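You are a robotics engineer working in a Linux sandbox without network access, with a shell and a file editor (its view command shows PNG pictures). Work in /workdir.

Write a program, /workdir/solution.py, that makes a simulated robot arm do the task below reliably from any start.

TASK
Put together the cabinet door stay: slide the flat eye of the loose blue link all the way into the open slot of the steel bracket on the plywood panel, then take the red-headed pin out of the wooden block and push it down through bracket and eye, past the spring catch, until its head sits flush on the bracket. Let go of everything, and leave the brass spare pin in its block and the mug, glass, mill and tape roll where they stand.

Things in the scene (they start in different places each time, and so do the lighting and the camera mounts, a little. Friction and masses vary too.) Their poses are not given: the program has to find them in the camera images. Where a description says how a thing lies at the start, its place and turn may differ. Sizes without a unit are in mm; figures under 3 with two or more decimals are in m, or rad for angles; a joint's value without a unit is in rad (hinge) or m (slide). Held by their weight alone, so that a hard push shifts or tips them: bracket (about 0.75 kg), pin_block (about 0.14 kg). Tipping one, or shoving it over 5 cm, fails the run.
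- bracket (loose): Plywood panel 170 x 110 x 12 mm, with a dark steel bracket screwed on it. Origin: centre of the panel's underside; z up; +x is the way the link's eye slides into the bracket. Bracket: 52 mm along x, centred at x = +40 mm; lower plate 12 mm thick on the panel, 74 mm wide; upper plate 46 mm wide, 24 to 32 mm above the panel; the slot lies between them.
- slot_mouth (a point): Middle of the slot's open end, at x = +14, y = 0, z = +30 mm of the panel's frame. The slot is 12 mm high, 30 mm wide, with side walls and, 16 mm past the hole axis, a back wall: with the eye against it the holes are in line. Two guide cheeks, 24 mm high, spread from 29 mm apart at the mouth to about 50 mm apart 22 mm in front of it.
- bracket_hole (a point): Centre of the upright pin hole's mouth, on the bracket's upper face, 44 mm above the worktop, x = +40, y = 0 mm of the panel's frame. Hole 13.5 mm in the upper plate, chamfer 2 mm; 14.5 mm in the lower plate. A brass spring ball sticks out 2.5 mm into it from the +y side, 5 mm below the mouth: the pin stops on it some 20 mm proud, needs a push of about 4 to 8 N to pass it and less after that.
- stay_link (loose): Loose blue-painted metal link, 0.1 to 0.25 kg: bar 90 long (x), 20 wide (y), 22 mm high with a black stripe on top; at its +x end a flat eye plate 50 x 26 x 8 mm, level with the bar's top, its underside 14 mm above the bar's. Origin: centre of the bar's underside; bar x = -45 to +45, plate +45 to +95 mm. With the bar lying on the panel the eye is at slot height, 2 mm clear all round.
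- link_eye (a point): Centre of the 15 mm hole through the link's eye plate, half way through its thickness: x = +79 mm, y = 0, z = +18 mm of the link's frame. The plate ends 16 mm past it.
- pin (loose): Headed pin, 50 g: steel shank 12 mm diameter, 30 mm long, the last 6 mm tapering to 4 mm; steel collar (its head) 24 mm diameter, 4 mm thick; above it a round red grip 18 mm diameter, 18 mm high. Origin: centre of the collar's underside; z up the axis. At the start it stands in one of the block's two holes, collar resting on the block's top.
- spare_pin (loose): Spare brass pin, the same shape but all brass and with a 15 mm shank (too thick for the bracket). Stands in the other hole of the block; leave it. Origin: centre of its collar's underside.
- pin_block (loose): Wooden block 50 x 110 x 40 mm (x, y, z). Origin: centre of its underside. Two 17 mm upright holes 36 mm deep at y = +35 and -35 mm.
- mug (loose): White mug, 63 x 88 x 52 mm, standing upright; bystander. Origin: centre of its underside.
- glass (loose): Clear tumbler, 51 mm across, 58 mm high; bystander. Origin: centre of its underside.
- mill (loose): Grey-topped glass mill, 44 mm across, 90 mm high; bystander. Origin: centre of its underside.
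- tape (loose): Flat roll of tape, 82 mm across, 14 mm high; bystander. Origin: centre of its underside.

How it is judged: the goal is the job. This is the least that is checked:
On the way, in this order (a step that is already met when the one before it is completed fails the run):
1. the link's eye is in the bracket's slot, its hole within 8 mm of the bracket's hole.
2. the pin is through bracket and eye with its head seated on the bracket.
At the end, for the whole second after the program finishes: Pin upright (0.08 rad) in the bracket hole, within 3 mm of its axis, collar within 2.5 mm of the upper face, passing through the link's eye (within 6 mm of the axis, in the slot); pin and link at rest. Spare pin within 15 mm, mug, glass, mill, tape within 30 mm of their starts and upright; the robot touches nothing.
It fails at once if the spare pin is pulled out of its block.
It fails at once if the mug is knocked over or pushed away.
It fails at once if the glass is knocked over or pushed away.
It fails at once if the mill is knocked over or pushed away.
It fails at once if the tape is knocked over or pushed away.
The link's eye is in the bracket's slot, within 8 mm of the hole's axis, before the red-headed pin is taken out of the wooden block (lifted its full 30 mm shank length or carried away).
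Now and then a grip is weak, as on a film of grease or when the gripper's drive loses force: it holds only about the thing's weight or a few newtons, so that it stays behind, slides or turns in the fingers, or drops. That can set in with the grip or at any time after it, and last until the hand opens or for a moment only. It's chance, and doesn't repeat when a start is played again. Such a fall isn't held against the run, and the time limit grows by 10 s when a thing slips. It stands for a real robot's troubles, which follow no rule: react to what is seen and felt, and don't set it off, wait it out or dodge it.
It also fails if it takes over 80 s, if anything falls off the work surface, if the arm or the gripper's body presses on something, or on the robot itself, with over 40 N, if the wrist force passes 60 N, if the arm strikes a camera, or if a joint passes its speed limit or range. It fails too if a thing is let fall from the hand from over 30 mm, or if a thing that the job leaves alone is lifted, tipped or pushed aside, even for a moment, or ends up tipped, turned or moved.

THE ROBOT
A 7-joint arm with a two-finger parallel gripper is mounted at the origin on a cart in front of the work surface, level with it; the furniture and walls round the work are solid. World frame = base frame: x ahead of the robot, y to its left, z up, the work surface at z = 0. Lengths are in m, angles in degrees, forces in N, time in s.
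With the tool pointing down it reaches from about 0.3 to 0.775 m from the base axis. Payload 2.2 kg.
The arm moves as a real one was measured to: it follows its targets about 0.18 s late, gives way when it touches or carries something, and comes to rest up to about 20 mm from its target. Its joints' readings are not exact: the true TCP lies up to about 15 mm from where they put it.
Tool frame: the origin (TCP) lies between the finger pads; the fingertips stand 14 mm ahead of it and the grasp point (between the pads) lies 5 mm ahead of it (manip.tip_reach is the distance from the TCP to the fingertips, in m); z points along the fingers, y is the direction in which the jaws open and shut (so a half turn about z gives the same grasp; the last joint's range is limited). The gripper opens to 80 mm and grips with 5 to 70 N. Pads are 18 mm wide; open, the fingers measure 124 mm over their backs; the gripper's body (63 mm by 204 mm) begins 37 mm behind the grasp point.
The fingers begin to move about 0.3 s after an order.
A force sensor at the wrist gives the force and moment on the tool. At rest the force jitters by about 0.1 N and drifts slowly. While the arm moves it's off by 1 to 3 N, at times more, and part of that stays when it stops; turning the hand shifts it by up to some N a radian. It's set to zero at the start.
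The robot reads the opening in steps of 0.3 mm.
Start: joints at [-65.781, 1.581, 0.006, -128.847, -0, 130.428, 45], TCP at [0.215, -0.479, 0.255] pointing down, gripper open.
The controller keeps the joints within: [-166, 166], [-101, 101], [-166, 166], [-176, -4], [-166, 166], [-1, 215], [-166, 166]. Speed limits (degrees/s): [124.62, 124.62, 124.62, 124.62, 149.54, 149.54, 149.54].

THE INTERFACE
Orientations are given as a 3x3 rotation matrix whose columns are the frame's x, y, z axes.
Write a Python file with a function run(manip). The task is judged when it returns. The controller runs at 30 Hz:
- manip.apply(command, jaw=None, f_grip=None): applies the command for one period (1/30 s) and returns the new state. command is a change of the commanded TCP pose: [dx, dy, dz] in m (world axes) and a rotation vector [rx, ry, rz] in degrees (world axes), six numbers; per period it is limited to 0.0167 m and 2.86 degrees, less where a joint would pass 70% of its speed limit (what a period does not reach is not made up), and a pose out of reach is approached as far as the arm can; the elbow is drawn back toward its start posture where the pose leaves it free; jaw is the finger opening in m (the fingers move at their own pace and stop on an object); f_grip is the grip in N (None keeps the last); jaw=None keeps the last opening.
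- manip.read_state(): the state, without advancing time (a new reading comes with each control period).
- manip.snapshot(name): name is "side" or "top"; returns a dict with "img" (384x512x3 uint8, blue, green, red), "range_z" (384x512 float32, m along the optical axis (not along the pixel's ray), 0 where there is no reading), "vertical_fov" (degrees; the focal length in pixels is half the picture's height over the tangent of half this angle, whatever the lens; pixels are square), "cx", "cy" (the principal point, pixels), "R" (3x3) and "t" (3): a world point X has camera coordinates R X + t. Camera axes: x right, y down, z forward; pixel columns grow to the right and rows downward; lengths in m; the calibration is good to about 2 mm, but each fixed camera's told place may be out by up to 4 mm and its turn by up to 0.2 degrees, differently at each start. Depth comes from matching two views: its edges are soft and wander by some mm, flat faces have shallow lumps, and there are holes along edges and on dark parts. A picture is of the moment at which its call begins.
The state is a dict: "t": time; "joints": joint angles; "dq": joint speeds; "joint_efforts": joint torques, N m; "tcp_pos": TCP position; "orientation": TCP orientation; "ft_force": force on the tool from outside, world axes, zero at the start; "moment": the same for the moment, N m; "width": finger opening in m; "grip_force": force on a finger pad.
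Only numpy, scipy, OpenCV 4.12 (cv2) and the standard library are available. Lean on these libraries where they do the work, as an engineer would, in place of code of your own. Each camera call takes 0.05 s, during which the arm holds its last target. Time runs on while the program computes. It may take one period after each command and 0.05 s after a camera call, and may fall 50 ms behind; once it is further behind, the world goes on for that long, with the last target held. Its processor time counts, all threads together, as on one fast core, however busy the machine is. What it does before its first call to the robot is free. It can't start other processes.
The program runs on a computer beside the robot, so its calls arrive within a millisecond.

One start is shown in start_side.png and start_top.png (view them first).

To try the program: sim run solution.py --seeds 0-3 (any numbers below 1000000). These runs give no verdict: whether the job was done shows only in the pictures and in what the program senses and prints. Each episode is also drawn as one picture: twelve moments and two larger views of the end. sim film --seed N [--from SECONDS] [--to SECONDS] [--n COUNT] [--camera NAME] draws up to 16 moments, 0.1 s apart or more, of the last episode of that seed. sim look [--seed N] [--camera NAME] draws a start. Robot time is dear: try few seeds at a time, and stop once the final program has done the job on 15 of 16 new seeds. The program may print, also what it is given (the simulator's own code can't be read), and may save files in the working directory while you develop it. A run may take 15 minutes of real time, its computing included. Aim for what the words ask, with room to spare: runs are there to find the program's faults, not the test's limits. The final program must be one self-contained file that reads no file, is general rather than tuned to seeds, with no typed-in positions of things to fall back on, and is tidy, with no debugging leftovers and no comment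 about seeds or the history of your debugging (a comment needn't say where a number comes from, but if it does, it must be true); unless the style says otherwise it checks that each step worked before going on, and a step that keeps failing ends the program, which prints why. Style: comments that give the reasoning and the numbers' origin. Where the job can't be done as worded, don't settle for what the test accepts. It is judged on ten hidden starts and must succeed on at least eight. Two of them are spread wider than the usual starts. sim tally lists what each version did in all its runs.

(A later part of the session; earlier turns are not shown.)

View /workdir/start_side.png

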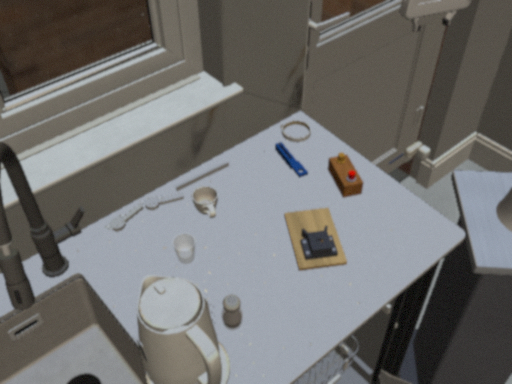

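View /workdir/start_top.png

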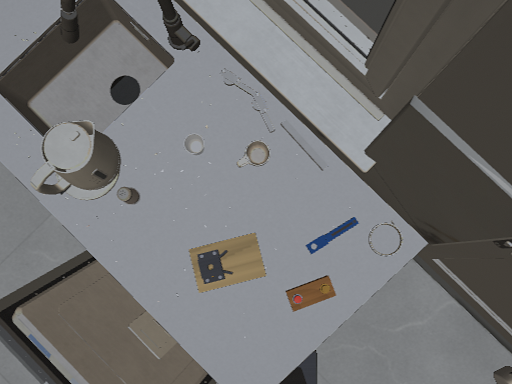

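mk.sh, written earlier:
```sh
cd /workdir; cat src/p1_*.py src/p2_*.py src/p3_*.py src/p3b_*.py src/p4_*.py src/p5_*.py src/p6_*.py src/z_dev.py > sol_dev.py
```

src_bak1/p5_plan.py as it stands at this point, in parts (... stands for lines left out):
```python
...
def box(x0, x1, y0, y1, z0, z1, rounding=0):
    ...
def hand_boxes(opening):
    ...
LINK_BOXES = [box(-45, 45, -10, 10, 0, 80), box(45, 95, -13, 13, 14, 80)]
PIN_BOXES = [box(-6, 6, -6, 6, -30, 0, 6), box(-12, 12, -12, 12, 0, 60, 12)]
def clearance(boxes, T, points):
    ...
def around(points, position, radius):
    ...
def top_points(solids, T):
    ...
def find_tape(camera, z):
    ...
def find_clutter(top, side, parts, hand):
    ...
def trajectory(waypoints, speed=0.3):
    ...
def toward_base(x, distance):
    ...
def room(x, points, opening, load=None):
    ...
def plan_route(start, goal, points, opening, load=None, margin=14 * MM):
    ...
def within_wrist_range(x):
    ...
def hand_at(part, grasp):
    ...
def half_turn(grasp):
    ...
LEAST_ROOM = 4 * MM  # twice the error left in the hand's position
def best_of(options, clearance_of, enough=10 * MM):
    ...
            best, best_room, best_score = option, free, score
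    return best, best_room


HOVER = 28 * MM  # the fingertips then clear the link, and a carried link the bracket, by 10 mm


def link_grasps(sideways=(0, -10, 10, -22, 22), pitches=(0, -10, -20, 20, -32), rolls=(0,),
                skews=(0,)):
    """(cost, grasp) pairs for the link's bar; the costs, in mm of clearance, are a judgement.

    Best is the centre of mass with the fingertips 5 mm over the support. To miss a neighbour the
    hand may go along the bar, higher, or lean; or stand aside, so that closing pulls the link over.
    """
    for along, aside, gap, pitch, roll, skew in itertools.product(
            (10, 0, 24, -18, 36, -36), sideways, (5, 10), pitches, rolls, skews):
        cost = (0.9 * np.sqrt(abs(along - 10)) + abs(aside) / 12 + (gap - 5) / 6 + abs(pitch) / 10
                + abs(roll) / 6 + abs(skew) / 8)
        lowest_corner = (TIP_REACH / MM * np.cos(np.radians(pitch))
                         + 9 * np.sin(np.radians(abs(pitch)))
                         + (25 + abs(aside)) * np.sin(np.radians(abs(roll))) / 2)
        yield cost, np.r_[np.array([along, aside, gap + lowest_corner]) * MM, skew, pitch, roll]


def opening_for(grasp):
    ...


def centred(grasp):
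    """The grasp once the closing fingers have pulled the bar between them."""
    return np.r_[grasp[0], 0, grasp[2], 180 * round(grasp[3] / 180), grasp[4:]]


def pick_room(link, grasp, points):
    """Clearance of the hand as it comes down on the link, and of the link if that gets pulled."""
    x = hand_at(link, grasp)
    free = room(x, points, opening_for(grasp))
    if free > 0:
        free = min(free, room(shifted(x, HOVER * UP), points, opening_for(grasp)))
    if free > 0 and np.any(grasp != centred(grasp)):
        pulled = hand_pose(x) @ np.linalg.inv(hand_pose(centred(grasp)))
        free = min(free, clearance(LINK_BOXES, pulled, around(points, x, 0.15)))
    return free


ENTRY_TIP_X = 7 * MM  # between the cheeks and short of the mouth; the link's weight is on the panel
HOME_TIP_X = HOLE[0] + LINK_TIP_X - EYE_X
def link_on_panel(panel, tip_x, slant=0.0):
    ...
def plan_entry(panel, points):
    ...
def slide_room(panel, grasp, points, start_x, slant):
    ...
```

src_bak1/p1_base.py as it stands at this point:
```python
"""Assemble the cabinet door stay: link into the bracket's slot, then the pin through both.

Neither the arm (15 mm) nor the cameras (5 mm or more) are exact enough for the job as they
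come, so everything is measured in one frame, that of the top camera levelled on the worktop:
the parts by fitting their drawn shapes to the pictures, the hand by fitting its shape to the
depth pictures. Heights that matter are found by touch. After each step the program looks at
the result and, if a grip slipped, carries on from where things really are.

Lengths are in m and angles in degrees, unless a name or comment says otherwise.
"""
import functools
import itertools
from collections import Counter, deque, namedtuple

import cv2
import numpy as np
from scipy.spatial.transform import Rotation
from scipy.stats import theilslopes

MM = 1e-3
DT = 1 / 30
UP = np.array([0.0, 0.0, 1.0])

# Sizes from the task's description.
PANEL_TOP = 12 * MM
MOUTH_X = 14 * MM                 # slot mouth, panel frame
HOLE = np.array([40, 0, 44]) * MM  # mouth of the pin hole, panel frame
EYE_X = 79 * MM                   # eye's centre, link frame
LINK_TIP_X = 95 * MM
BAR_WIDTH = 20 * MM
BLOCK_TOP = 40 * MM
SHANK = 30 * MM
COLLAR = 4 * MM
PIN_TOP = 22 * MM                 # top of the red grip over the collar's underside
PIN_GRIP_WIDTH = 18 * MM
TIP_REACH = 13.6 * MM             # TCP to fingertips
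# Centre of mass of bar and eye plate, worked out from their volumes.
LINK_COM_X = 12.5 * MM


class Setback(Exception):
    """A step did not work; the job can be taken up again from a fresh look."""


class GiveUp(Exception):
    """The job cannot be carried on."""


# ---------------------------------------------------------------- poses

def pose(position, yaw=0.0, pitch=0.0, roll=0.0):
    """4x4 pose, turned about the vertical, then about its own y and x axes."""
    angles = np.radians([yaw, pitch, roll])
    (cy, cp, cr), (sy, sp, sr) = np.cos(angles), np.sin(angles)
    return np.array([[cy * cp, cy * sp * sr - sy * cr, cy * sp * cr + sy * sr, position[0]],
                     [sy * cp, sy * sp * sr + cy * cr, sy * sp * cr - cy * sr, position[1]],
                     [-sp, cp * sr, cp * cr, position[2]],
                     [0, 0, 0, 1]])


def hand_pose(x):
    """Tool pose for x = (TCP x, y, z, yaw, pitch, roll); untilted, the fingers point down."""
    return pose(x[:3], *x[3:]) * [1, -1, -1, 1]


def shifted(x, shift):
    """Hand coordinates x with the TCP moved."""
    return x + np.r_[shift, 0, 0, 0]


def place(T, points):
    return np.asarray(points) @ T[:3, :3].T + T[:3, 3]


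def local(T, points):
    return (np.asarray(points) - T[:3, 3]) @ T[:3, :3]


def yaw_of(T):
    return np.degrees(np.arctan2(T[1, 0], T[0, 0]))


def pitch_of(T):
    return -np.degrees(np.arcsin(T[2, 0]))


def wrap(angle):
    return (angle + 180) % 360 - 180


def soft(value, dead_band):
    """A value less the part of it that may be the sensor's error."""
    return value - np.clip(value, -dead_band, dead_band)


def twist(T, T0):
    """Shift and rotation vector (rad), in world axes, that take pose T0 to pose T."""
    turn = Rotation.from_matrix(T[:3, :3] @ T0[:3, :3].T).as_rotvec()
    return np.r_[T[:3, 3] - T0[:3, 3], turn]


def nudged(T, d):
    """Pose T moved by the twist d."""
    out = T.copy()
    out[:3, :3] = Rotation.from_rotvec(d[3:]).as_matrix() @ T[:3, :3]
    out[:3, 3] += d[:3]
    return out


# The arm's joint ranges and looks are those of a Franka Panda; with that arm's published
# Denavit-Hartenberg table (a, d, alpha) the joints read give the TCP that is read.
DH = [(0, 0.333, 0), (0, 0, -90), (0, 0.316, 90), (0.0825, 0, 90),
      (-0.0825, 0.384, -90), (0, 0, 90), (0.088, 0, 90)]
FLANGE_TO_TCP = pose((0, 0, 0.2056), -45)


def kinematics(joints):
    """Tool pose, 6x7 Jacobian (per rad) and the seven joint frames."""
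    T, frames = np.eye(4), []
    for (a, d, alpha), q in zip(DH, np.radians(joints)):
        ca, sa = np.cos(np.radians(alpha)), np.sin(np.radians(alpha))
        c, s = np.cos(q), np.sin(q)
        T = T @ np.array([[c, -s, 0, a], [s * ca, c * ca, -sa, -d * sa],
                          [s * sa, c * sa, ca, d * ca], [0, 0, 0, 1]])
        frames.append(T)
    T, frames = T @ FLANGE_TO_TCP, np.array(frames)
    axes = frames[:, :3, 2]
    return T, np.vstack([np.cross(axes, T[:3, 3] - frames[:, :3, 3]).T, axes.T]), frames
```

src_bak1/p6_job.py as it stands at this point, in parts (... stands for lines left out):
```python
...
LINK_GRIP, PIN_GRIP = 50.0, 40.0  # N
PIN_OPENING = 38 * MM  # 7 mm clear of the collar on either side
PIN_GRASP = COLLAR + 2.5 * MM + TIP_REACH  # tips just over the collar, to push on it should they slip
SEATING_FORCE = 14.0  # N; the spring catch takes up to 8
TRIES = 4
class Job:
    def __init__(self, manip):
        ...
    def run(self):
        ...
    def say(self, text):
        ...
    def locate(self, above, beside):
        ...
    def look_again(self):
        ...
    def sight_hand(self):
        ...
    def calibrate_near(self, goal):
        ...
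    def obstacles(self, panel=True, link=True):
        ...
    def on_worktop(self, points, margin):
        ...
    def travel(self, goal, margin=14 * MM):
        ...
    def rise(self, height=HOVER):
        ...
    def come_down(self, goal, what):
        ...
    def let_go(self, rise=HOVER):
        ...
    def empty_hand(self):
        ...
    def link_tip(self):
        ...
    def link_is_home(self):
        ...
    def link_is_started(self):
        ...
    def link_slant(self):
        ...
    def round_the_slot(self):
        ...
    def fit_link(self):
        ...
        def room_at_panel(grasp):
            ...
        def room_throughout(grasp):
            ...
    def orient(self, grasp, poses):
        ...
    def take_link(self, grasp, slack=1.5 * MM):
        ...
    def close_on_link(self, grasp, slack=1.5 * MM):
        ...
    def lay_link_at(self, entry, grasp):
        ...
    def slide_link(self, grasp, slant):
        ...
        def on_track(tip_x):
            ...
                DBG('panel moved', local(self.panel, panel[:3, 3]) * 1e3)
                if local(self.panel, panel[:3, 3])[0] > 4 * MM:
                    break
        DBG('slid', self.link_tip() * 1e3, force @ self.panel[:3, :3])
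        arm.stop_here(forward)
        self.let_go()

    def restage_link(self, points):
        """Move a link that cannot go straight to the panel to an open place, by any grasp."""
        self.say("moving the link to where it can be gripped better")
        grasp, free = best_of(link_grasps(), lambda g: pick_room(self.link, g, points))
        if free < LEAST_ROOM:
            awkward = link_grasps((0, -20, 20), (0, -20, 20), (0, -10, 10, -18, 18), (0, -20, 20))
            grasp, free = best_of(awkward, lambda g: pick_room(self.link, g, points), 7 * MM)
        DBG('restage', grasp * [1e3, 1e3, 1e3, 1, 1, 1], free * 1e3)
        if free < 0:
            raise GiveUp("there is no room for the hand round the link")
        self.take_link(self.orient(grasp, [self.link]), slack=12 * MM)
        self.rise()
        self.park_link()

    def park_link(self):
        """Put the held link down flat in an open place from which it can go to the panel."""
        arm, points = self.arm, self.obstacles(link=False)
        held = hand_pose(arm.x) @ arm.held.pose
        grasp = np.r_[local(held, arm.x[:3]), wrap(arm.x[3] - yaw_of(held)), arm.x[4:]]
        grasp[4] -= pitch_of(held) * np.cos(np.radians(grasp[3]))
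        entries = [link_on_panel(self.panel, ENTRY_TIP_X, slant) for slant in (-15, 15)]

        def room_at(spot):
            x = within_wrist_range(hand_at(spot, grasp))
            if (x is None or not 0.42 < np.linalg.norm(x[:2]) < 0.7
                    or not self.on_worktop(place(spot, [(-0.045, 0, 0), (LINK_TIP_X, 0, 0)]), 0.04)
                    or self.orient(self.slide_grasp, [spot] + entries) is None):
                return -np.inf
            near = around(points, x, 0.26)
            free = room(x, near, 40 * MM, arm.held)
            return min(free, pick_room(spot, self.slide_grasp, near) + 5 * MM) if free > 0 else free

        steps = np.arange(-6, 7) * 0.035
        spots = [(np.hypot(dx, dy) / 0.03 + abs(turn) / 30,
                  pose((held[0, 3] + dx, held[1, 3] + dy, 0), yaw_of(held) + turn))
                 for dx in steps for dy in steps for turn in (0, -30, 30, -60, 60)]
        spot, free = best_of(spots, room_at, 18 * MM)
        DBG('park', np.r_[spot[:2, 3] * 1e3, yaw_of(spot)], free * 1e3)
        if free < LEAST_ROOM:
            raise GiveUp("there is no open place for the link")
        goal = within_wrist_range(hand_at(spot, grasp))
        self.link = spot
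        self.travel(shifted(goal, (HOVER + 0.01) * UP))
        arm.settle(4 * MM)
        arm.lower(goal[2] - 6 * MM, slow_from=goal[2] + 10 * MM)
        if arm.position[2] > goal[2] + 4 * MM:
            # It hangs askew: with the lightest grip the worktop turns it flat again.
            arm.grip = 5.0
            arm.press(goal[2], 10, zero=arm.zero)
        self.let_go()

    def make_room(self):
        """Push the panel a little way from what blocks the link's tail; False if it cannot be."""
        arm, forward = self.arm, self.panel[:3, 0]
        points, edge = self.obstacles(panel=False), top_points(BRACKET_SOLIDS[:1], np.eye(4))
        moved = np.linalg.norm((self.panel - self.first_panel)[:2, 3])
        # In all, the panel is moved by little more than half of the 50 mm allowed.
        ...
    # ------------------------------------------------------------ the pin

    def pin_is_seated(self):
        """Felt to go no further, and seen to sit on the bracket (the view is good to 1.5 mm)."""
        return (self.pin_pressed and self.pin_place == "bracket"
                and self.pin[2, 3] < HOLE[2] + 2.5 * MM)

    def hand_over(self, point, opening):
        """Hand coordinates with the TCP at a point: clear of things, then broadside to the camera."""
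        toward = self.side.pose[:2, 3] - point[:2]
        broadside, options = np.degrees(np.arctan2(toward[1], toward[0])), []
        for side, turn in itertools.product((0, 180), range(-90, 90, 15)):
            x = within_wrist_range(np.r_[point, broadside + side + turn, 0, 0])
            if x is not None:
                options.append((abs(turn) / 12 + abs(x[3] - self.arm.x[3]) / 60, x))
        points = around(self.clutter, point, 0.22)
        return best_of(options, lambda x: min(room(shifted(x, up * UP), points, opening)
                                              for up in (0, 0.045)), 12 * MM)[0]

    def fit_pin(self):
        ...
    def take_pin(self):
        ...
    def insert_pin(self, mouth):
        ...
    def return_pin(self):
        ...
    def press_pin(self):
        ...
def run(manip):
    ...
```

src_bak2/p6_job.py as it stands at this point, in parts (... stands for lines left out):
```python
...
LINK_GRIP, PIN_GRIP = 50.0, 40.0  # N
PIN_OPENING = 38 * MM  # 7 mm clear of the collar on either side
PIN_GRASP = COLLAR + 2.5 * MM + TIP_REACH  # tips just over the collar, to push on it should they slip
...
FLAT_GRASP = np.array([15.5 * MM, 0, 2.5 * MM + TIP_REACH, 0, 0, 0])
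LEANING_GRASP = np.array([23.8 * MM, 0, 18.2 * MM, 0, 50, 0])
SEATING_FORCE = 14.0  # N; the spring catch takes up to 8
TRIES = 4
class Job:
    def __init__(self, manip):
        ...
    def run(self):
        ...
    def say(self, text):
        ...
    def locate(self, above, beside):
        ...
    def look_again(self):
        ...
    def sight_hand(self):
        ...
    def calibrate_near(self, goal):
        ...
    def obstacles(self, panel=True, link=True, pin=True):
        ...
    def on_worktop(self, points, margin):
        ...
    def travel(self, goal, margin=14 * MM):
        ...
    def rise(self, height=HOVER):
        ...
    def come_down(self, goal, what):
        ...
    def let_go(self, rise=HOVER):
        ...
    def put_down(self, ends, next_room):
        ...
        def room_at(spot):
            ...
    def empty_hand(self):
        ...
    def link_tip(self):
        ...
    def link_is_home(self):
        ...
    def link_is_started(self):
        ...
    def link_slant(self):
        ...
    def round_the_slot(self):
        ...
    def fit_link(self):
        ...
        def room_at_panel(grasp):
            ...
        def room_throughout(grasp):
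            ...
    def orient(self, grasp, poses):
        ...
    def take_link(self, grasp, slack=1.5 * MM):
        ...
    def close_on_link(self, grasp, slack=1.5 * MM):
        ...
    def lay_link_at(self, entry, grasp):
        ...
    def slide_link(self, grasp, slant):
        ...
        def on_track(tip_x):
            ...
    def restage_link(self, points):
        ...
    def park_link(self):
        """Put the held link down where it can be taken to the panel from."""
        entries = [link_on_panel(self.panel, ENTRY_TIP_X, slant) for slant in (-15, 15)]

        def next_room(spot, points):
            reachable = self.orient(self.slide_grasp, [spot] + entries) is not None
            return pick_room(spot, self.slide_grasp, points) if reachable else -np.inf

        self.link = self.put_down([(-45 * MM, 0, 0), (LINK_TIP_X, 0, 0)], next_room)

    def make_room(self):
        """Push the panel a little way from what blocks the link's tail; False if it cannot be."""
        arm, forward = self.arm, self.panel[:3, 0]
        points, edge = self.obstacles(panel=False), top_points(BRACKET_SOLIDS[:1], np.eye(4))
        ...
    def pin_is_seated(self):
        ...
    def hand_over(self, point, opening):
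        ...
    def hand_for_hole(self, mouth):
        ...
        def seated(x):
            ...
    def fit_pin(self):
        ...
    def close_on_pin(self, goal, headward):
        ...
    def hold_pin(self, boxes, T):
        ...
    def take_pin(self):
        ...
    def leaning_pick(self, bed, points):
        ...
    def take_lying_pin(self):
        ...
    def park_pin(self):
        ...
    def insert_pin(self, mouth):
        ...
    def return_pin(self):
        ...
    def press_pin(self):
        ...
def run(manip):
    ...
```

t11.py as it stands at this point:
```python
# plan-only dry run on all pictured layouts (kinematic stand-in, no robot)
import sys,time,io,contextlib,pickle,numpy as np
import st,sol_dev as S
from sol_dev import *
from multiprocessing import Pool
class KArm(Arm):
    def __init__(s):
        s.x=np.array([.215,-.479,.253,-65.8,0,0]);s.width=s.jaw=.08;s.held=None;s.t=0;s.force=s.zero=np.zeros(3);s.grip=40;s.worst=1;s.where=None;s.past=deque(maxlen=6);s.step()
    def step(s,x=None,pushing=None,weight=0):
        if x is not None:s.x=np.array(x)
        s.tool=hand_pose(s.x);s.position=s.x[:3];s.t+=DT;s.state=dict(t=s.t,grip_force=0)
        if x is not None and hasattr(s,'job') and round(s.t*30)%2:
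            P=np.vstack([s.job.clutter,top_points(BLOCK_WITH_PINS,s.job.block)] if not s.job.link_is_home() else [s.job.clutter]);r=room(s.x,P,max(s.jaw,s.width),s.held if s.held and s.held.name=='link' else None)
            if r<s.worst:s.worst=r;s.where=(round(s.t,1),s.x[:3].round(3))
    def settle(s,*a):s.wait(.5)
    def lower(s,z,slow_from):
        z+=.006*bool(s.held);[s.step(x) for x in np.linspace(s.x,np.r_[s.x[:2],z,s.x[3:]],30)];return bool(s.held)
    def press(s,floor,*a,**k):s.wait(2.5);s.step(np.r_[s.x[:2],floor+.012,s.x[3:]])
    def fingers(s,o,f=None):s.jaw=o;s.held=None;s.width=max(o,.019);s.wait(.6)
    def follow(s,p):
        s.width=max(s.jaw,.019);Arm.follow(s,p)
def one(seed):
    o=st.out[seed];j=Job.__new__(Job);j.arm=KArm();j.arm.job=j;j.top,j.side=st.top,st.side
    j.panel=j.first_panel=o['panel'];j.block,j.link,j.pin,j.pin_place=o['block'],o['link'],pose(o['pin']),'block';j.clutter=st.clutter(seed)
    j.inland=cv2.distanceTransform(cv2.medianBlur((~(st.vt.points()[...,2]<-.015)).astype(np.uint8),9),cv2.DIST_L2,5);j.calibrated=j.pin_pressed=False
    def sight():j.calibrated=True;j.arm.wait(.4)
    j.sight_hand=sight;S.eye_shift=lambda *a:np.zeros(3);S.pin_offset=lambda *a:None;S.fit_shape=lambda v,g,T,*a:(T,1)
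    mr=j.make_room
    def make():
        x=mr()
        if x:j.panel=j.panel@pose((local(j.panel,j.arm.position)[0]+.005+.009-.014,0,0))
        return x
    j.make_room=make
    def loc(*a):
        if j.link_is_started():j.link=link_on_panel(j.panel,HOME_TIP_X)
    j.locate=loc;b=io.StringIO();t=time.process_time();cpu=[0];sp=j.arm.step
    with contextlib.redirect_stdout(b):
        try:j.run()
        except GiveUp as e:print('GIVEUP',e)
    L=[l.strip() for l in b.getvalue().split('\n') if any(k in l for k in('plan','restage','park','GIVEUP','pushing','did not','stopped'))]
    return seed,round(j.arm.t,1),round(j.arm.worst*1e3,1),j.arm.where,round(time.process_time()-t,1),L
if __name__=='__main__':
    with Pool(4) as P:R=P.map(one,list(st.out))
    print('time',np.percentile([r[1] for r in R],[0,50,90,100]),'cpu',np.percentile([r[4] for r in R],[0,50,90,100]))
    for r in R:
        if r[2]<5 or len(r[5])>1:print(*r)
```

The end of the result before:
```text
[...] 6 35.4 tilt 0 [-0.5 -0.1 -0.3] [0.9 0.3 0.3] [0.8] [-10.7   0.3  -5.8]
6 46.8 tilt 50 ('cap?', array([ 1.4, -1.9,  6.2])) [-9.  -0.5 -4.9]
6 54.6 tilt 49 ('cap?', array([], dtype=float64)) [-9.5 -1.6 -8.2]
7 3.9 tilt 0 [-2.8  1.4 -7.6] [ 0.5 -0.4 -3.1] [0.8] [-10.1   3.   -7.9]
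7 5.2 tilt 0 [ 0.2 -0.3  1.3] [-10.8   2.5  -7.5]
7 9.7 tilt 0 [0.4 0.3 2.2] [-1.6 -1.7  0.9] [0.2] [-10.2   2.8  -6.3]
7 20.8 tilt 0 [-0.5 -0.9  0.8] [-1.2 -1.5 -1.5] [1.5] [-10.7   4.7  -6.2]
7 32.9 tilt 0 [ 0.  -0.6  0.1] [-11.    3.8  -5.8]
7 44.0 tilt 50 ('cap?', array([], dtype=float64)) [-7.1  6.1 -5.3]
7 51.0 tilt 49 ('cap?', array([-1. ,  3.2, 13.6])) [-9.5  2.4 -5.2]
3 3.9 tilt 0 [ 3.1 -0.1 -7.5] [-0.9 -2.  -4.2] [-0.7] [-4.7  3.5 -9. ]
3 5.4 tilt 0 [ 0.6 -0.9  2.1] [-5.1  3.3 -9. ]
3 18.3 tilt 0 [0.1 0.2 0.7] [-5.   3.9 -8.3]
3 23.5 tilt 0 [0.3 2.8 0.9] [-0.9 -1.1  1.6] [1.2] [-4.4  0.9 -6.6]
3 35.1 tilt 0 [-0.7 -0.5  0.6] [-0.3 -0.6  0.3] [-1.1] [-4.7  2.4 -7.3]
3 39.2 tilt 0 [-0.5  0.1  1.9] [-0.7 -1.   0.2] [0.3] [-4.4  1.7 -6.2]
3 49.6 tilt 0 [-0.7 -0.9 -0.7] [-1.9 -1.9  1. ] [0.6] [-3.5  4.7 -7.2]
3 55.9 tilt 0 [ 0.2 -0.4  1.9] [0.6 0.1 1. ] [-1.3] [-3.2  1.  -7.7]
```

```bash
cd /workdir && for s in 36 105 70; do sim run sol_dev.py --seeds $s | grep -v -e ' slide ' -e 'link misfit'; done
```

```text
seed 36: ran (45.17 s, 1.12 s of it while the program computed)
  peaks (forces smoothed over 0.04 s; joint_speed as a share of its limit): {'wrist_N': 14.87, 'joint_speed': 0.53}
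  printed:
    0.54 link back -0.4 -0.4 138.9
    0.54 located [480.7 144.8  84.5] [ 478.4  -31.5 -168.7] [ 565.3 -223.    94.7] tip [-264.6 -102.7    0. ] block [-249.   -24.7   -4. ]
      0.0 s: sliding the link in
      0.0 s: pushing the panel 8 mm on to make room for the link's tail
    4.45 sight [-0.6 -3.8 -6. ] [1.8 0.3 0.5] [0.4] [-4.7 -3.9 -6.6 -0.1  0.8  0.2]
    5.35 sight [ 0.1 -1.   0.7] [ 0.7 -0.   1. ] [-0.2] [-5.5 -4.3 -6.5 -0.1  0.9  0.3]
    10.92 link back -0.4 0.0 138.9
    10.92 located [481.5 150.1  84.7] [ 478.4  -31.5 -168.7] [ 565.3 -223.    94.7] tip [-270.2 -101.4    0. ] block [-254.4  -23.7   -4. ]
     10.6 s: sliding the link in
    11.06 plan [ 0.   0.  18.6  0.   0.   0. ] 15.5 -15 4.7
    15.02 sight [-0.  -0.7  0.6] [-1.8 -0.7  0.1] [0.8] [-4.7  0.6 -7.7  0.8  0.7 -0.1]
    17.18 closed 19.8 49.9
    20.98 sight [ 0.4 -0.2  0.9] [ 0.2 -0.7 -0.5] [0.4] [-6.2 -3.2 -5.8  0.2  1.   0. ]
    20.98 eye [-5.8  0.2  0. ] [-0.3  0.7 -0. ] 5.2
    23.14 laid True [-1.1  0.1  0.3]
    24.12 panel moved [-0.  -0.2  0. ]
    25.73 slid [57.3  0.4 12. ] [-2.8  0.4  1.7]
    29.30 link back 11.1 -3.2 97.3
    29.30 located [481.5 150.2  84.7] [ 478.4  -31.5 -168.7] [477.8 111.4  84.9] tip [56.1  0.3 12. ] block [-254.5  -23.6   -4. ]
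     29.0 s: seating the pin
    31.33 sight [ 0.  -0.8  0.3] [-0.3 -0.9 -0.5] [-0.3] [-5.8 -1.8 -6.9  0.4  1.   0.1]
    34.13 closed 17.1 40.0
    36.80 sight [-0.1  0.9  0. ] [0.8 0.3 0.5] [-0.6] [-5.6 -4.3 -7.  -0.   1.1  0.2]
    40.20 pressed [486.3 190.4  64.6] [-2.9 -0.7 15.2]
    40.20 proud [ 1.1  0.3 -0.1]
    43.77 link back 10.7 -0.8 97.3
    43.77 located [481.5 150.4  84.7] [ 479.   -31.6 -168.1] [477.8 111.5  84.9] tip [55.9  0.3 12. ] bracket [-0.3 -1.2 -1. ]
     43.4 s: done: the link is home and the pin is seated
    END 43.8 rec 8
seed 36 drawn, picture: /workdir/pics/film_11_36.png
1 run
seed 105: ran (57.24 s, 12.97 s of it while the program computed)
  peaks (forces smoothed over 0.04 s; joint_speed as a share of its limit): {'wrist_N': 1.48, 'joint_speed': 0.44}
  printed:
    0.62 link back 0.5 -1.0 139.1
    0.67 located [508.1 150.3  90.2] [ 567.3  -34.1 -169.9] [ 654.6 -197.4 -151.4] tip [-393.4  -61.8    0. ] block [-190.7  -52.5   -4. ]
      0.0 s: sliding the link in
    1.18 plan [-36.    0.   23.6   0.    0.    0. ] -0.1 0 14.5
      0.0 s: moving the link to where it can be gripped better
    3.38 restage [-36.  -20.   32.8 -20.   20.   18. ] 2.1
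    6.14 sight [ 1.1  0.9 -8.3] [ 0.7 -0.1 -2.1] [1.5] [-5.5  3.6 -8.1  0.5  1.3  0.2]
    8.30 sight [0.3 1.3 0.2] [ -5.5   1.4 -10.1   0.    1.4  -0. ]
    10.67 closed 1.1 0.0
     10.7 s: the fingers closed to 1 mm, not squarely on the link
    13.57 link back 0.3 -1.3 139.1
    13.63 located [508.1 150.3  90.2] [ 567.3  -34.1 -169.9] [ 654.5 -197.4 -151.3] tip [-393.6  -61.5    0. ] block [-190.8  -52.4   -4. ]
     13.2 s: sliding the link in
    13.82 plan [-36.    0.   23.6   0.    0.    0. ] -0.0 0 14.5
     13.2 s: moving the link to where it can be gripped better
    16.01 restage [-36.  -20.   32.8 -20.   20.   18. ] 2.1
    18.38 sight [0.  0.2 0.4] [-5.5  1.4 -9.9  0.   1.4 -0. ]
    21.31 closed 1.1 0.0
     21.3 s: the fingers closed to 1 mm, not squarely on the link
    24.22 link back 0.8 -0.2 139.0
    24.27 located [508.1 150.3  90.2] [ 567.3  -34.1 -169.9] [ 654.5 -197.4 -151.4] tip [-393.5  -61.6    0. ] block [-190.8  -52.4   -4. ]
     23.9 s: sliding the link in
    24.48 plan [-36.    0.   23.6   0.    0.    0. ] -0.1 0 14.5
     23.9 s: moving the link to where it can be gripped better
    26.66 restage [-36.  -20.   32.8 -20.   20.   18. ] 2.1
    29.02 sight [0.2 0.1 0.5] [-5.4  1.5 -9.7  0.   1.4 -0. ]
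    31.69 closed 1.1 0.0
     31.7 s: the fingers closed to 1 mm, not squarely on the link
    34.59 link back 1.1 -0.6 139.0
    34.59 located [508.1 150.3  90.2] [ 567.3  -34.1 -169.9] [ 654.6 -197.4 -151.4] tip [-393.4  -61.8    0. ] block [-190.7  -52.5   -4. ]
     34.3 s: sliding the link in
    34.83 plan [-36.    0.   23.6   0.    0.    0. ] -0.1 0 14.5
     34.3 s: moving the link to where it can be gripped better
    36.83 restage [-36.  -20.   32.8 -20.   20.   18. ] 2.1
    39.19 sight [ 0.1 -0.2 -0.8] [ -5.4   1.3 -10.1   0.    1.4  -0. ]
    42.33 closed 1.1 0.0
     42.3 s: the fingers closed to 1 mm, not squarely on the link
    45.23 link back 0.2 -1.6 139.1
    45.23 located [508.1 150.3  90.2] [ 567.3  -34.1 -169.9] [ 654.5 -197.4 -151.4] tip [-393.5  -61.6    0. ] block [-190.8  -52.5   -4. ]
     44.9 s: sliding the link in
    45.39 plan [-36.    0.   23.6   0.    0.    0. ] -0.1 0 14.5
     44.9 s: moving the link to where it can be gripped better
    47.56 restage [-36.  -20.   32.8 -20.   20.   18. ] 2.1
    49.92 sight [-0.1 -0.1 -0.7] [ -5.4   1.3 -10.4   0.    1.4  -0. ]
    52.92 closed 1.1 0.0
     52.9 s: the fingers closed to 1 mm, not squarely on the link
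    55.81 link back 0.0 -0.8 139.1
    55.87 located [508.1 150.3  90.2] [ 567.3  -34.1 -169.9] [ 654.6 -197.4 -151.3] tip [-393.5  -61.8    0. ] block [-190.7  -52.5   -4. ]
    Stopped: sliding the link in did not work in 5 tries.
    END 55.9 rec 9
seed 105 drawn, picture: /workdir/pics/film_12_105.png
1 run
seed 70: ran (35.08 s, 0.75 s of it while the program computed)
  peaks (forces smoothed over 0.04 s; joint_speed as a share of its limit): {'wrist_N': 14.66, 'joint_speed': 0.39}
  printed:
    0.56 link back 0.5 -0.2 139.2
    0.62 located [558.4 282.6 116.6] [ 508.5 -174.   179.1] [525.1 -56.5  21.6] tip [-296.6   87.     0. ] block [-456.4  265.1   -4. ]
      0.0 s: sliding the link in
    0.88 plan [10.   0.  18.6  0.   0.   0. ] 4.8 0 1000.0
    3.78 sight [ 0.3 -0.1 -7.5] [ 0.1 -0.7 -1.5] [0.4] [-5.4  1.8 -7.6  0.3  1.1  0.2]
    5.12 sight [0.  0.3 1. ] [-6.2  1.5 -7.4  0.2  1.2  0.1]
    6.78 closed 19.8 50.0
    10.02 sight [ 0.6  0.3 -1. ] [ 0.3 -0.5  1. ] [0.7] [-5.  -0.5 -9.1 -0.2  1.1  0.3]
    10.02 eye [-3.   2.5  0. ] [ 0.8  0.8 -0. ] 5.7
    12.05 laid True [-0.4 -0.  -0.7]
    13.03 panel moved [-0.1 -0.3  0. ]
    14.63 slid [55.5 -0.5 11.8] [-3.8 -0.3  4.3]
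    18.57 link back 11.9 -1.8 98.1
    18.57 located [558.2 282.7 116.5] [ 508.5 -174.   179.1] [574.7 247.1 116.8] tip [55.8  1.6 12. ] block [-457.3  263.9   -4. ]
     18.2 s: seating the pin
    20.18 sight [-0.4 -0.3  0.1] [-2.3 -0.9 -1.5] [-0.1] [-5.5  3.6 -8.9  0.6  1.  -0.1]
    22.52 closed 17.1 40.0
    26.22 sight [ 0.  -1.   1.1] [ 0.7 -0.2  1. ] [0.9] [-3.9 -2.  -9.1 -0.3  1.1  0.2]
    29.65 pressed [541.5 319.   64.6] [-2.9 -1.4 14.8]
    29.65 proud [1.1 0.4 0.3]
    33.67 link back 12.1 -3.0 97.1
    33.67 located [557.2 282.6 117. ] [ 509.2 -174.1  179.7] [574.9 247.5 117.6] tip [55.7  1.3 12. ] bracket [-0.1 -0.5 -1.2]
     33.4 s: done: the link is home and the pin is seated
    END 33.7 rec 10
seed 70 drawn, picture: /workdir/pics/film_13_70.png
1 run
```

View /workdir/pics/film_12_105.png

```bash
cd /workdir && sim film --seed 105 --from 9 --to 11 --n 4 --camera side; sim tally
```

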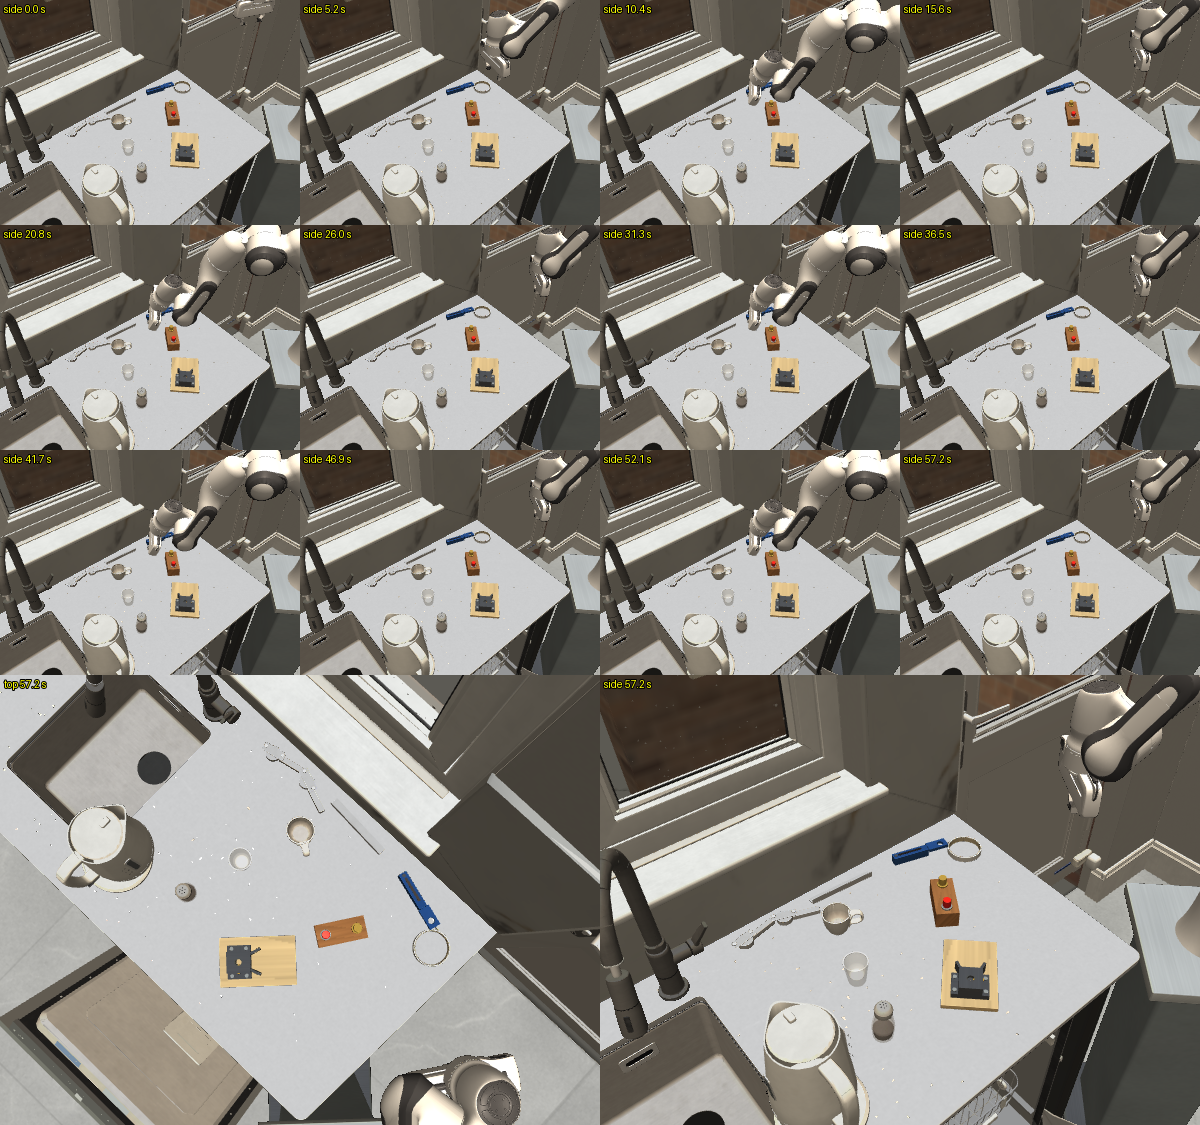

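```text
picture: /workdir/pics/part_1_105.png
version 1, grab.py: 1 runs, on seeds 0; peak wrist force 0 N, highest fall 0 mm, largest shift of a thing to be left alone 0 mm
version 2, exp1.py: 1 runs, on seeds 0; peak wrist force 8 N, highest fall 0 mm, largest shift of a thing to be left alone 0 mm
version 3, sol_dev.py: 1 runs, on seeds 5; peak wrist force 18 N, highest fall 0 mm, largest shift of a thing to be left alone 0 mm
version 4, sol_dev.py: 3 runs, on seeds 0-2; peak wrist force 17 N, highest fall 0 mm, largest shift of a thing to be left alone 2 mm
version 5, sol_lay.py: 2 runs, on seeds 3-4; peak wrist force 6 N, highest fall 5 mm, largest shift of a thing to be left alone 4 mm
version 6, sol_lay.py: 2 runs, on seeds 6-7; peak wrist force 15 N, highest fall 6 mm, largest shift of a thing to be left alone 4 mm
version 7, sol_dev.py: 3 runs, on seeds 36,70,105; peak wrist force 15 N, highest fall 0 mm, largest shift of a thing to be left alone 1 mm
The program as it stands hasn't run.
```

```bash
cd /workdir && python - <<'E'
def sub(f,a,b):
    s=open(f).read(); assert s.count(a)==1,(f,a,s.count(a)); open(f,'w').write(s.replace(a,b))
s=open('src/p5_plan.py').read()
a=s.index('def link_grasps(');b=s.index('def pick_room(')
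s=s[:a]+'''def link_grasps(sideways=(0, -10, 10, -22, 22), pitches=(0, -10, -20, 20, -32)):
    """(cost, grasp) pairs for the link's bar; the costs, in mm of clearance, are a judgement.

    Best is the centre of mass with the fingertips 5 mm over the support. To miss a neighbour the
    hand may go along the bar, higher, or lean; or stand aside, so that closing pulls the link over.
    """
    for along, aside, gap, pitch in itertools.product((10, 0, 24, -18, 36, -36), sideways, (5, 10),
                                                      pitches):
        cost = 0.9 * np.sqrt(abs(along - 10)) + abs(aside) / 12 + (gap - 5) / 6 + abs(pitch) / 10
        lean = np.radians(abs(pitch))
        lowest_corner = TIP_REACH / MM * np.cos(lean) + 9 * np.sin(lean)
        yield cost, np.r_[np.array([along, aside, gap + lowest_corner]) * MM, 0, pitch, 0]


def opening_for(grasp):
    """Finger opening that leaves 10 mm beside the bar, as far as the gripper's 80 mm allow."""
    return min(BAR_WIDTH + 2 * abs(grasp[1]) + 20 * MM, 80 * MM)


def centred(grasp):
    """The grasp once the closing fingers have pulled the bar between them."""
    return grasp * [1, 0, 1, 1, 1, 1]


'''+s[b:]
open('src/p5_plan.py','w').write(s)
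sub('src/p5_plan.py',"    if free > 0 and np.any(grasp != centred(grasp)):","    if free > 0 and grasp[1]:")
sub('src/p1_base.py',"BAR_WIDTH = 20 * MM\n","BAR_WIDTH, BAR_HEIGHT = 20 * MM, 22 * MM\n")
s=open('src/p6_job.py').read()
a=s.index('    def restage_link(');b=s.index('    def park_link(')
s=s[:a]+'''    def restage_link(self, points):
        """Move a link that cannot go straight to the panel to an open place."""
        grasp, free = best_of(link_grasps(), lambda g: pick_room(self.link, g, points))
        DBG('restage', grasp * [1e3, 1e3, 1e3, 1, 1, 1], free * 1e3)
        if free < LEAST_ROOM and self.drag_link(free):
            return
        if free < 0:
            raise GiveUp("there is no room for the hand round the link")
        self.say("moving the link to where it can be gripped better")
        self.take_link(self.orient(grasp, [self.link]), slack=12 * MM)
        self.rise()
        self.park_link()

    def drag_link(self, room_now):
        """Draw a hemmed-in link out with the shut fingertips on its back; False if it is no use.

        The hand is then higher than when it grips, and may turn its long side to a wall.
        """
        arm, points = self.arm, around(self.obstacles(link=False), self.link[:3, 3], 0.26)
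        start = self.hand_over(place(self.link, (LINK_COM_X, 0, BAR_HEIGHT + TIP_REACH)), 0, points)
        # The link keeps 8 mm from everything, or at least comes no nearer than it is.
        gap = min(clearance(LINK_BOXES, self.link, points) - 1 * MM, 8 * MM)
        grasps = [g for _, g in link_grasps((0,), (0,))][:6]

        def room_after(shift):
            for part in np.outer((0.25, 0.5, 0.75, 1), shift):
                link = pose(part) @ self.link
                if (clearance(LINK_BOXES, link, points) < gap
                        or room(shifted(start, part), points, 0) < LEAST_ROOM):
                    return -np.inf
            if not self.on_worktop(place(link, LINK_ENDS), 0.02):
                return -np.inf
            return max(pick_room(link, g, points) for g in grasps)

        shifts = [(distance / 0.015, pose((0, 0, 0), heading)[:3, 0] * distance)
                  for distance in np.arange(1, 7) * 0.015 for heading in range(0, 360, 20)]
        shift, free = best_of(shifts, room_after, 14 * MM)
        DBG('drag', start * [1e3, 1e3, 1e3, 1, 1, 1], None if shift is None else shift * 1e3, free * 1e3)
        if free < room_now + 3 * MM:
            return False
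        self.say(f"drawing the link {np.linalg.norm(shift) / MM:.0f} mm out into the open")
        self.come_down(shifted(start, 5 * MM * UP), 0, "link")
        arm.lower(start[2] - 6 * MM, slow_from=start[2] + 10 * MM)
        # The pads' friction is higher than the worktop's; 7 N is some times the link's weight.
        end = shifted(arm.x, shift)
        for x in list(trajectory([arm.x, end], 0.04)) + [end] * 2 * LAG_STEPS:
            arm.step(x, weight=7)
            if round(arm.state['t'] * 30) % 8 == 0: DBG(' drag', (arm.position - start[:3]) * 1e3, arm.force - arm.zero)
        self.rise()
        return True

'''+s[b:]
open('src/p6_job.py','w').write(s)
sub('src/p6_job.py',"self.put_down([(-45 * MM, 0, 0), (LINK_TIP_X, 0, 0)], next_room)","self.put_down(LINK_ENDS, next_room)")
sub('src/p1_base.py',"LINK_TIP_X = 95 * MM\n","LINK_TIP_X = 95 * MM\nLINK_ENDS = [(-45 * MM, 0, 0), (LINK_TIP_X, 0, 0)]\n")
sub('src/p6_job.py',"    def hand_over(self, point, opening):","    def hand_over(self, point, opening, points=None):")
sub('src/p6_job.py',"        points = around(self.clutter, point, 0.22)\n","        points = around(self.clutter if points is None else points, point, 0.22)\n")
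# dry-run harness
sub('t11.py',"s.step(np.r_[s.x[:2],floor+.012,s.x[3:]])","s.step(np.r_[s.x[:2],floor+.012,s.x[3:]]);return True")
sub('t11.py',"s.state=dict(t=s.t,grip_force=0)","s.state=dict(t=s.t,grip_force=40*bool(s.held))")
sub('t11.py',"    j.make_room=make\n","""    j.make_room=make;dr=j.drag_link
    def drag(*a):
        x=dr(*a)
        if x:j.link=pose((j.arm.position-place(j.link,(LINK_COM_X,0,0)))*[1,1,0])@j.link
        return x
    j.drag_link=drag
""")
sub('t11.py',"j.locate=loc;","j.locate=loc;j.top.look=j.side.look=lambda *a:st.vt;")
sub('t11.py',"('plan','restage','park','GIVEUP','pushing','did not','stopped'))]","('plan','restage','park','GIVEUP','pushing','did not','stopped','drag [')) and '  drag' not in l and not l.startswith('  ')]")
sub('t11.py',"        if j.link_is_started():j.link=link_on_panel(j.panel,HOME_TIP_X)\n","        if j.link_is_started():j.link=link_on_panel(j.panel,HOME_TIP_X)\n        if j.pin_pressed:j.pin=pose(place(j.panel,HOLE))\n")
E
sh mk.sh; cat st.py; time python t11.py
```

```text
from t2 import *
import pickle
out,W,bg=pickle.load(open('d/lay.pkl','rb'))
t=time.time();C0=find_clutter(vt,vs,[(BRACKET_SOLIDS,panel),(LINK_SOLIDS,link),(BLOCK_WITH_PINS,block)],np.array([.215,-.479]));print(time.time()-t,len(C0))
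d=(C0[:,0]-.7)*.72-(C0[:,1]+.19)*.695
static=C0[(d>-.075)&~((C0[:,2]<.06)&(d<-.03))|(C0[:,2]>.1)|(C0[:,1]<-.36)]
def clutter(s):
    w=W[s].astype(np.float32);v=View(top,w,vt.depth);df=(np.abs(w-bg).max(2)>14)
    o=out[s];kn=np.zeros(df.shape,np.uint8)
    for so,T in((BRACKET_SOLIDS,o['panel']),(LINK_SOLIDS,o['link']),(BLOCK_WITH_PINS,o['block'])):
        r=top_points(so,T);cv2.fillConvexPoly(kn,cv2.convexHull(top.project(np.vstack([r,r*[1,1,0]])).round().astype(np.int32)),1)
    df&=cv2.dilate(kn,np.ones((5,5)))==0
    px=np.argwhere(cv2.morphologyEx(df.astype(np.uint8),cv2.MORPH_OPEN,np.ones((2,2)))>0)[:,::-1];P=top.at_height(px,.058);d=(P[:,0]-.7)*.72-(P[:,1]+.19)*.695
    P=P[(d<-.07)&(P[:,0]>.62)&(P[:,0]<.83)&(P[:,1]>-.06)&(P[:,1]<.38)];P[P[:,1]>.27,2]=.09
    return np.vstack([static,P[::2]])
if __name__=='__main__':
    im=np.zeros((900,1100,3),np.uint8)
    for p in C0[np.argsort(C0[:,2])]:cv2.circle(im,(int((.55-p[1])*1e3),int((1.05-p[0])*1e3)),2,cv2.applyColorMap(np.uint8([[min(255,p[2]*1000)]]),2)[0,0].tolist(),-1)
    cv2.imwrite('a.png',im)
    res=[];res2=[]
    for s,o in out.items():
        P=np.vstack([clutter(s),top_points(BRACKET_SOLIDS,o['panel']),top_points(BLOCK_SOLIDS+[(circle(0,y,12),40,44) for y in(-35,35)]+[(circle(0,y,9),40,62) for y in(-35,35)],o['block'])]);Q=around(P,o['link'][:3,3],.2);r=[]
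        for S,L,Hh,Pi in(([12],[0],[5],[0]),([-35,-20,0,12,25,36],[0,-12,12,-22,22],[5,10],[0]),([-35,-20,0,12,25,36],[0,-12,12,-22,22],[5,10],[0,-20,20])):
            r.append(max(min(clearance(hand_boxes((44+2*abs(l))*MM if abs(l)<18 else .08),o['link']@hand_pose([a*MM,l*MM,(h+13.6+up)*MM,0,p]),Q) for up in(0,28)) for a in S for l in L for h in Hh for p in Pi))
        res.append((s,*(np.array(r)*1e3).round().astype(int).tolist()))
        P2=P[(np.abs(local(o['panel'],P))[:,:2]>[.087,.057]).any(1)];r=[]
        for G in([0],[0,-5,5,-10,10]):
            r.append(max(clearance(LINK_BOXES,o['panel']@pose((.008,0,.012),g)@pose((-.095,0,0)),P2[P2[:,2]>.02]) for g in G))
        r.append(max(min(clearance(hand_boxes(.03),o['panel']@hand_pose([(x+a)*MM,0,(h+25.6)*MM,0,0]),P) for x in(-87,-62,-39)) for a in(-30,-10,10) for h in(5,10)))
        res2.append((s,*(np.array(r)*1e3).round().astype(int).tolist()))
    R=np.array(res);print((R[:,1:]<6).mean(0));print(sorted(res,key=lambda r:r[2])[:25])
    R=np.array(res2);print((R[:,1:]<4).mean(0));print(sorted(res2,key=lambda r:r[1])[:20]);print(sorted(res2,key=lambda r:r[3])[:8])
0.041289329528808594 6153
time [ 0.   33.7  42.81 49.  ] cpu [0.3  0.9  1.51 3.9 ]
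0 44.5 14.2 (7.0, array([ 0.66, -0.09,  0.05])) 1.2 ['plan [ 10.   -22.    19.96   0.   -10.     0.  ] 7.0 0 1000.0', 'restage [ 10.  -22.   18.6   0.    0.    0. ] 14.8', 'park [ 665.17  -81.01 -169.71] 26.0', 'plan [ 0.   0.  18.6  0.   0.   0. ] 15.5 0 1000.0']
7 35.2 3.0 (14.8, array([0.59, 0.27, 0.04])) 0.8 ['plan [10.    0.   25.86  0.   20.    0.  ] 4.5 0 1000.0']
10 41.9 8.1 (5.2, array([ 0.58, -0.23,  0.03])) 1.3 ['plan [10.    0.   20.86  0.   20.    0.  ] -0.6 0 1000.0', 'restage [36.   0.  18.6  0.   0.   0. ] 8.1', 'park [ 578.07 -197.45  170.66] 27.2', 'plan [ 0.   0.  18.6  0.   0.   0. ] 13.4 0 1000.0']
16 43.6 9.6 (20.9, array([0.63, 0.09, 0.04])) 1.2 ['plan [10.    0.   25.86  0.   20.    0.  ] 1.2 0 74.2', 'restage [10.    0.   20.86  0.   20.    0.  ] 10.4', 'park [ 535.96 -117.39 -114.55] 20.6', 'plan [ 0.   0.  23.6  0.   0.   0. ] 9.6 0 74.2']
17 42.8 10.9 (6.2, array([ 0.53, -0.02,  0.02])) 0.9 ['plan [10.   22.   20.86  0.   20.    0.  ] 1.0 0 1000.0', 'restage [36.   0.  18.6  0.   0.   0. ] 10.6', 'park [498.55   7.33  49.67] 20.1', 'plan [ 0.   0.  18.6  0.   0.   0. ] 15.1 0 1000.0']
34 34.0 4.6 (11.4, array([0.51, 0.12, 0.03])) 1.2 ['plan [-36.    0.   18.6   0.    0.    0. ] 4.4 0 11.8']
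48 32.1 3.5 (7.0, array([ 0.64, -0.12,  0.08])) 1.3 ['plan [10.   22.   25.86  0.   20.    0.  ] 5.3 15 15.3']
50 42.7 9.6 (20.4, array([0.63, 0.09, 0.04])) 1.3 ['plan [10.    0.   25.86  0.   20.    0.  ] 1.8 0 26.0', 'restage [24.    0.   25.86  0.   20.    0.  ] 9.8', 'park [636.22  -3.48 167.68] 17.8', 'plan [ 0.   0.  23.6  0.   0.   0. ] 9.6 0 26.0']
52 46.7 10.7 (23.2, array([0.55, 0.1 , 0.06])) 2.3 ['plan [ 10.     0.    19.96   0.   -10.     0.  ] 7.0 0 10.7', 'restage [ 10.  -10.   18.6   0.    0.    0. ] 18.6', 'park [685.   -60.46 -93.75] 25.6', 'plan [ 0.   0.  18.6  0.   0.   0. ] 15.5 0 10.7']
56 49.0 7.5 (7.0, array([ 0.62, -0.13,  0.08])) 3.6 ['plan [10.   10.   25.86  0.   20.    0.  ] 2.3 0 52.7', 'restage [36.  22.  18.6  0.   0.   0. ] 10.6', 'park [ 609.59 -125.33  -38.85] 19.2', 'plan [ 0.   0.  23.6  0.   0.   0. ] 9.6 0 52.7']
70 43.5 8.3 (23.0, array([0.59, 0.22, 0.03])) 1.4 ['plan [ 10.    0.   21.3   0.  -32.    0. ] -3.2 0 1000.0', 'restage [10.   0.  18.6  0.   0.   0. ] 10.6', 'park [528.52  13.5   21.4 ] 22.0', 'plan [-36.     0.    19.96   0.   -10.     0.  ] 10.4 0 1000.0']
73 43.3 9.6 (20.3, array([0.73, 0.13, 0.04])) 3.5 ['plan [ 10.    0.   21.3   0.  -32.    0. ] -0.3 5 15.3', 'restage [-36.   -22.    20.86   0.   -20.     0.  ] -1.0', 'drag [ 621.6  -222.03   35.6   -41.51    0.      0.  ] [-30.    51.96  -0.  ] 17.0', 'plan [ 0.   0.  23.6  0.   0.   0. ] 9.6 5 15.3']
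76 43.8 10.9 (14.5, array([ 0.56, -0.08,  0.02])) 1.5 ['plan [-18.     0.    25.86   0.    20.     0.  ] 0.9 0 1000.0', 'restage [ 0.  22.  18.6  0.   0.   0. ] 0.5', 'drag [513.91 -94.32  35.6   28.12   0.     0.  ] [45.  0. -0.] 15.6', 'plan [ 0.   0.  18.6  0.   0.   0. ] 10.6 0 1000.0']
82 0.0 1000.0 None 0.3 ['plan [-36.    0.   26.3   0.  -32.    0. ] -2.9 0 39.3', 'GIVEUP there is no room for the hand beside the bracket']
84 44.9 3.9 (24.6, array([0.65, 0.24, 0.05])) 2.5 ['plan [-36.     0.    25.86   0.   -20.     0.  ] 0.8 0 78.0', 'restage [-36.    22.    19.96   0.   -10.     0.  ] 7.2', 'park [612.23  33.02 166.83] 25.8', 'plan [  0.     0.    20.86   0.   -20.     0.  ] 11.1 0 78.0']
93 42.2 7.8 (6.0, array([ 0.58, -0.25,  0.03])) 2.6 ['plan [ 10.   -22.    25.86   0.   -20.     0.  ] -3.4 0 1000.0', 'restage [-36.  -22.   26.3   0.  -32.    0. ] 0.6', 'drag [ 583.68 -246.14   35.6   -58.36    0.      0.  ] [-22.5   38.97  -0.  ] 14.4', 'plan [ 0.   0.  18.6  0.   0.   0. ] 14.4 0 1000.0']
96 42.9 3.6 (6.8, array([0.7 , 0.01, 0.03])) 2.2 ['plan [-18.     0.    20.86   0.    20.     0.  ] -0.4 0 63.4', 'restage [36.    0.   25.86  0.   20.    0.  ] 1.6', 'drag [705.19  13.33  35.6  -80.71   0.     0.  ] [-56.38  20.52  -0.  ] 17.1', 'plan [10.  22.  23.6  0.   0.   0. ] 6.5 0 63.4']
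97 43.1 11.3 (20.1, array([0.59, 0.18, 0.03])) 2.0 ['plan [-36.     0.    24.96   0.   -10.     0.  ] 2.3 0 1000.0', 'restage [-36.    22.    20.86   0.   -20.     0.  ] 13.0', 'park [623.59 -39.64  73.22] 21.3', 'plan [ 0.   0.  18.6  0.   0.   0. ] 11.0 0 1000.0']
100 45.8 14.2 (11.0, array([ 0.46, -0.08,  0.09])) 1.6 ['plan [ 0.   0.  18.6  0.   0.   0. ] 15.5 0 1000.0', 'restage [10.   0.  18.6  0.   0.   0. ] 50.6', 'park [567.52  27.05 -89.5 ] 35.9', 'plan [ 0.   0.  18.6  0.   0.   0. ] 15.5 0 1000.0']
103 33.1 0.4 (13.0, array([0.58, 0.23, 0.05])) 0.8 ['plan [-18.     0.    25.86   0.   -20.     0.  ] 6.5 0 1000.0']
105 42.2 6.9 (14.4, array([ 0.58, -0.18,  0.02])) 3.9 ['plan [-18.     0.    25.86   0.   -20.     0.  ] -0.1 0 14.8', 'restage [ 36.   -22.    20.86   0.    20.     0.  ] -9.9', 'drag [ 646.39 -205.46   35.6   -40.25    0.      0.  ] [-70.48  25.65  -0.  ] 18.1', 'plan [ 10.     0.    19.96   0.   -10.     0.  ] 6.9 0 14.8']
115 42.9 9.3 (6.5, array([ 0.64, -0.17,  0.05])) 2.1 ['plan [ 10.    0.   26.3   0.  -32.    0. ] -0.4 0 36.4', 'restage [10.   10.   20.86  0.   20.    0.  ] 9.3', 'park [ 566.41 -182.01   90.06] 18.0', 'plan [-36.    0.   23.6   0.    0.    0. ] 9.6 0 36.4']

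real	0m38.331s
user	2m14.882s
sys	0m0.482s
```

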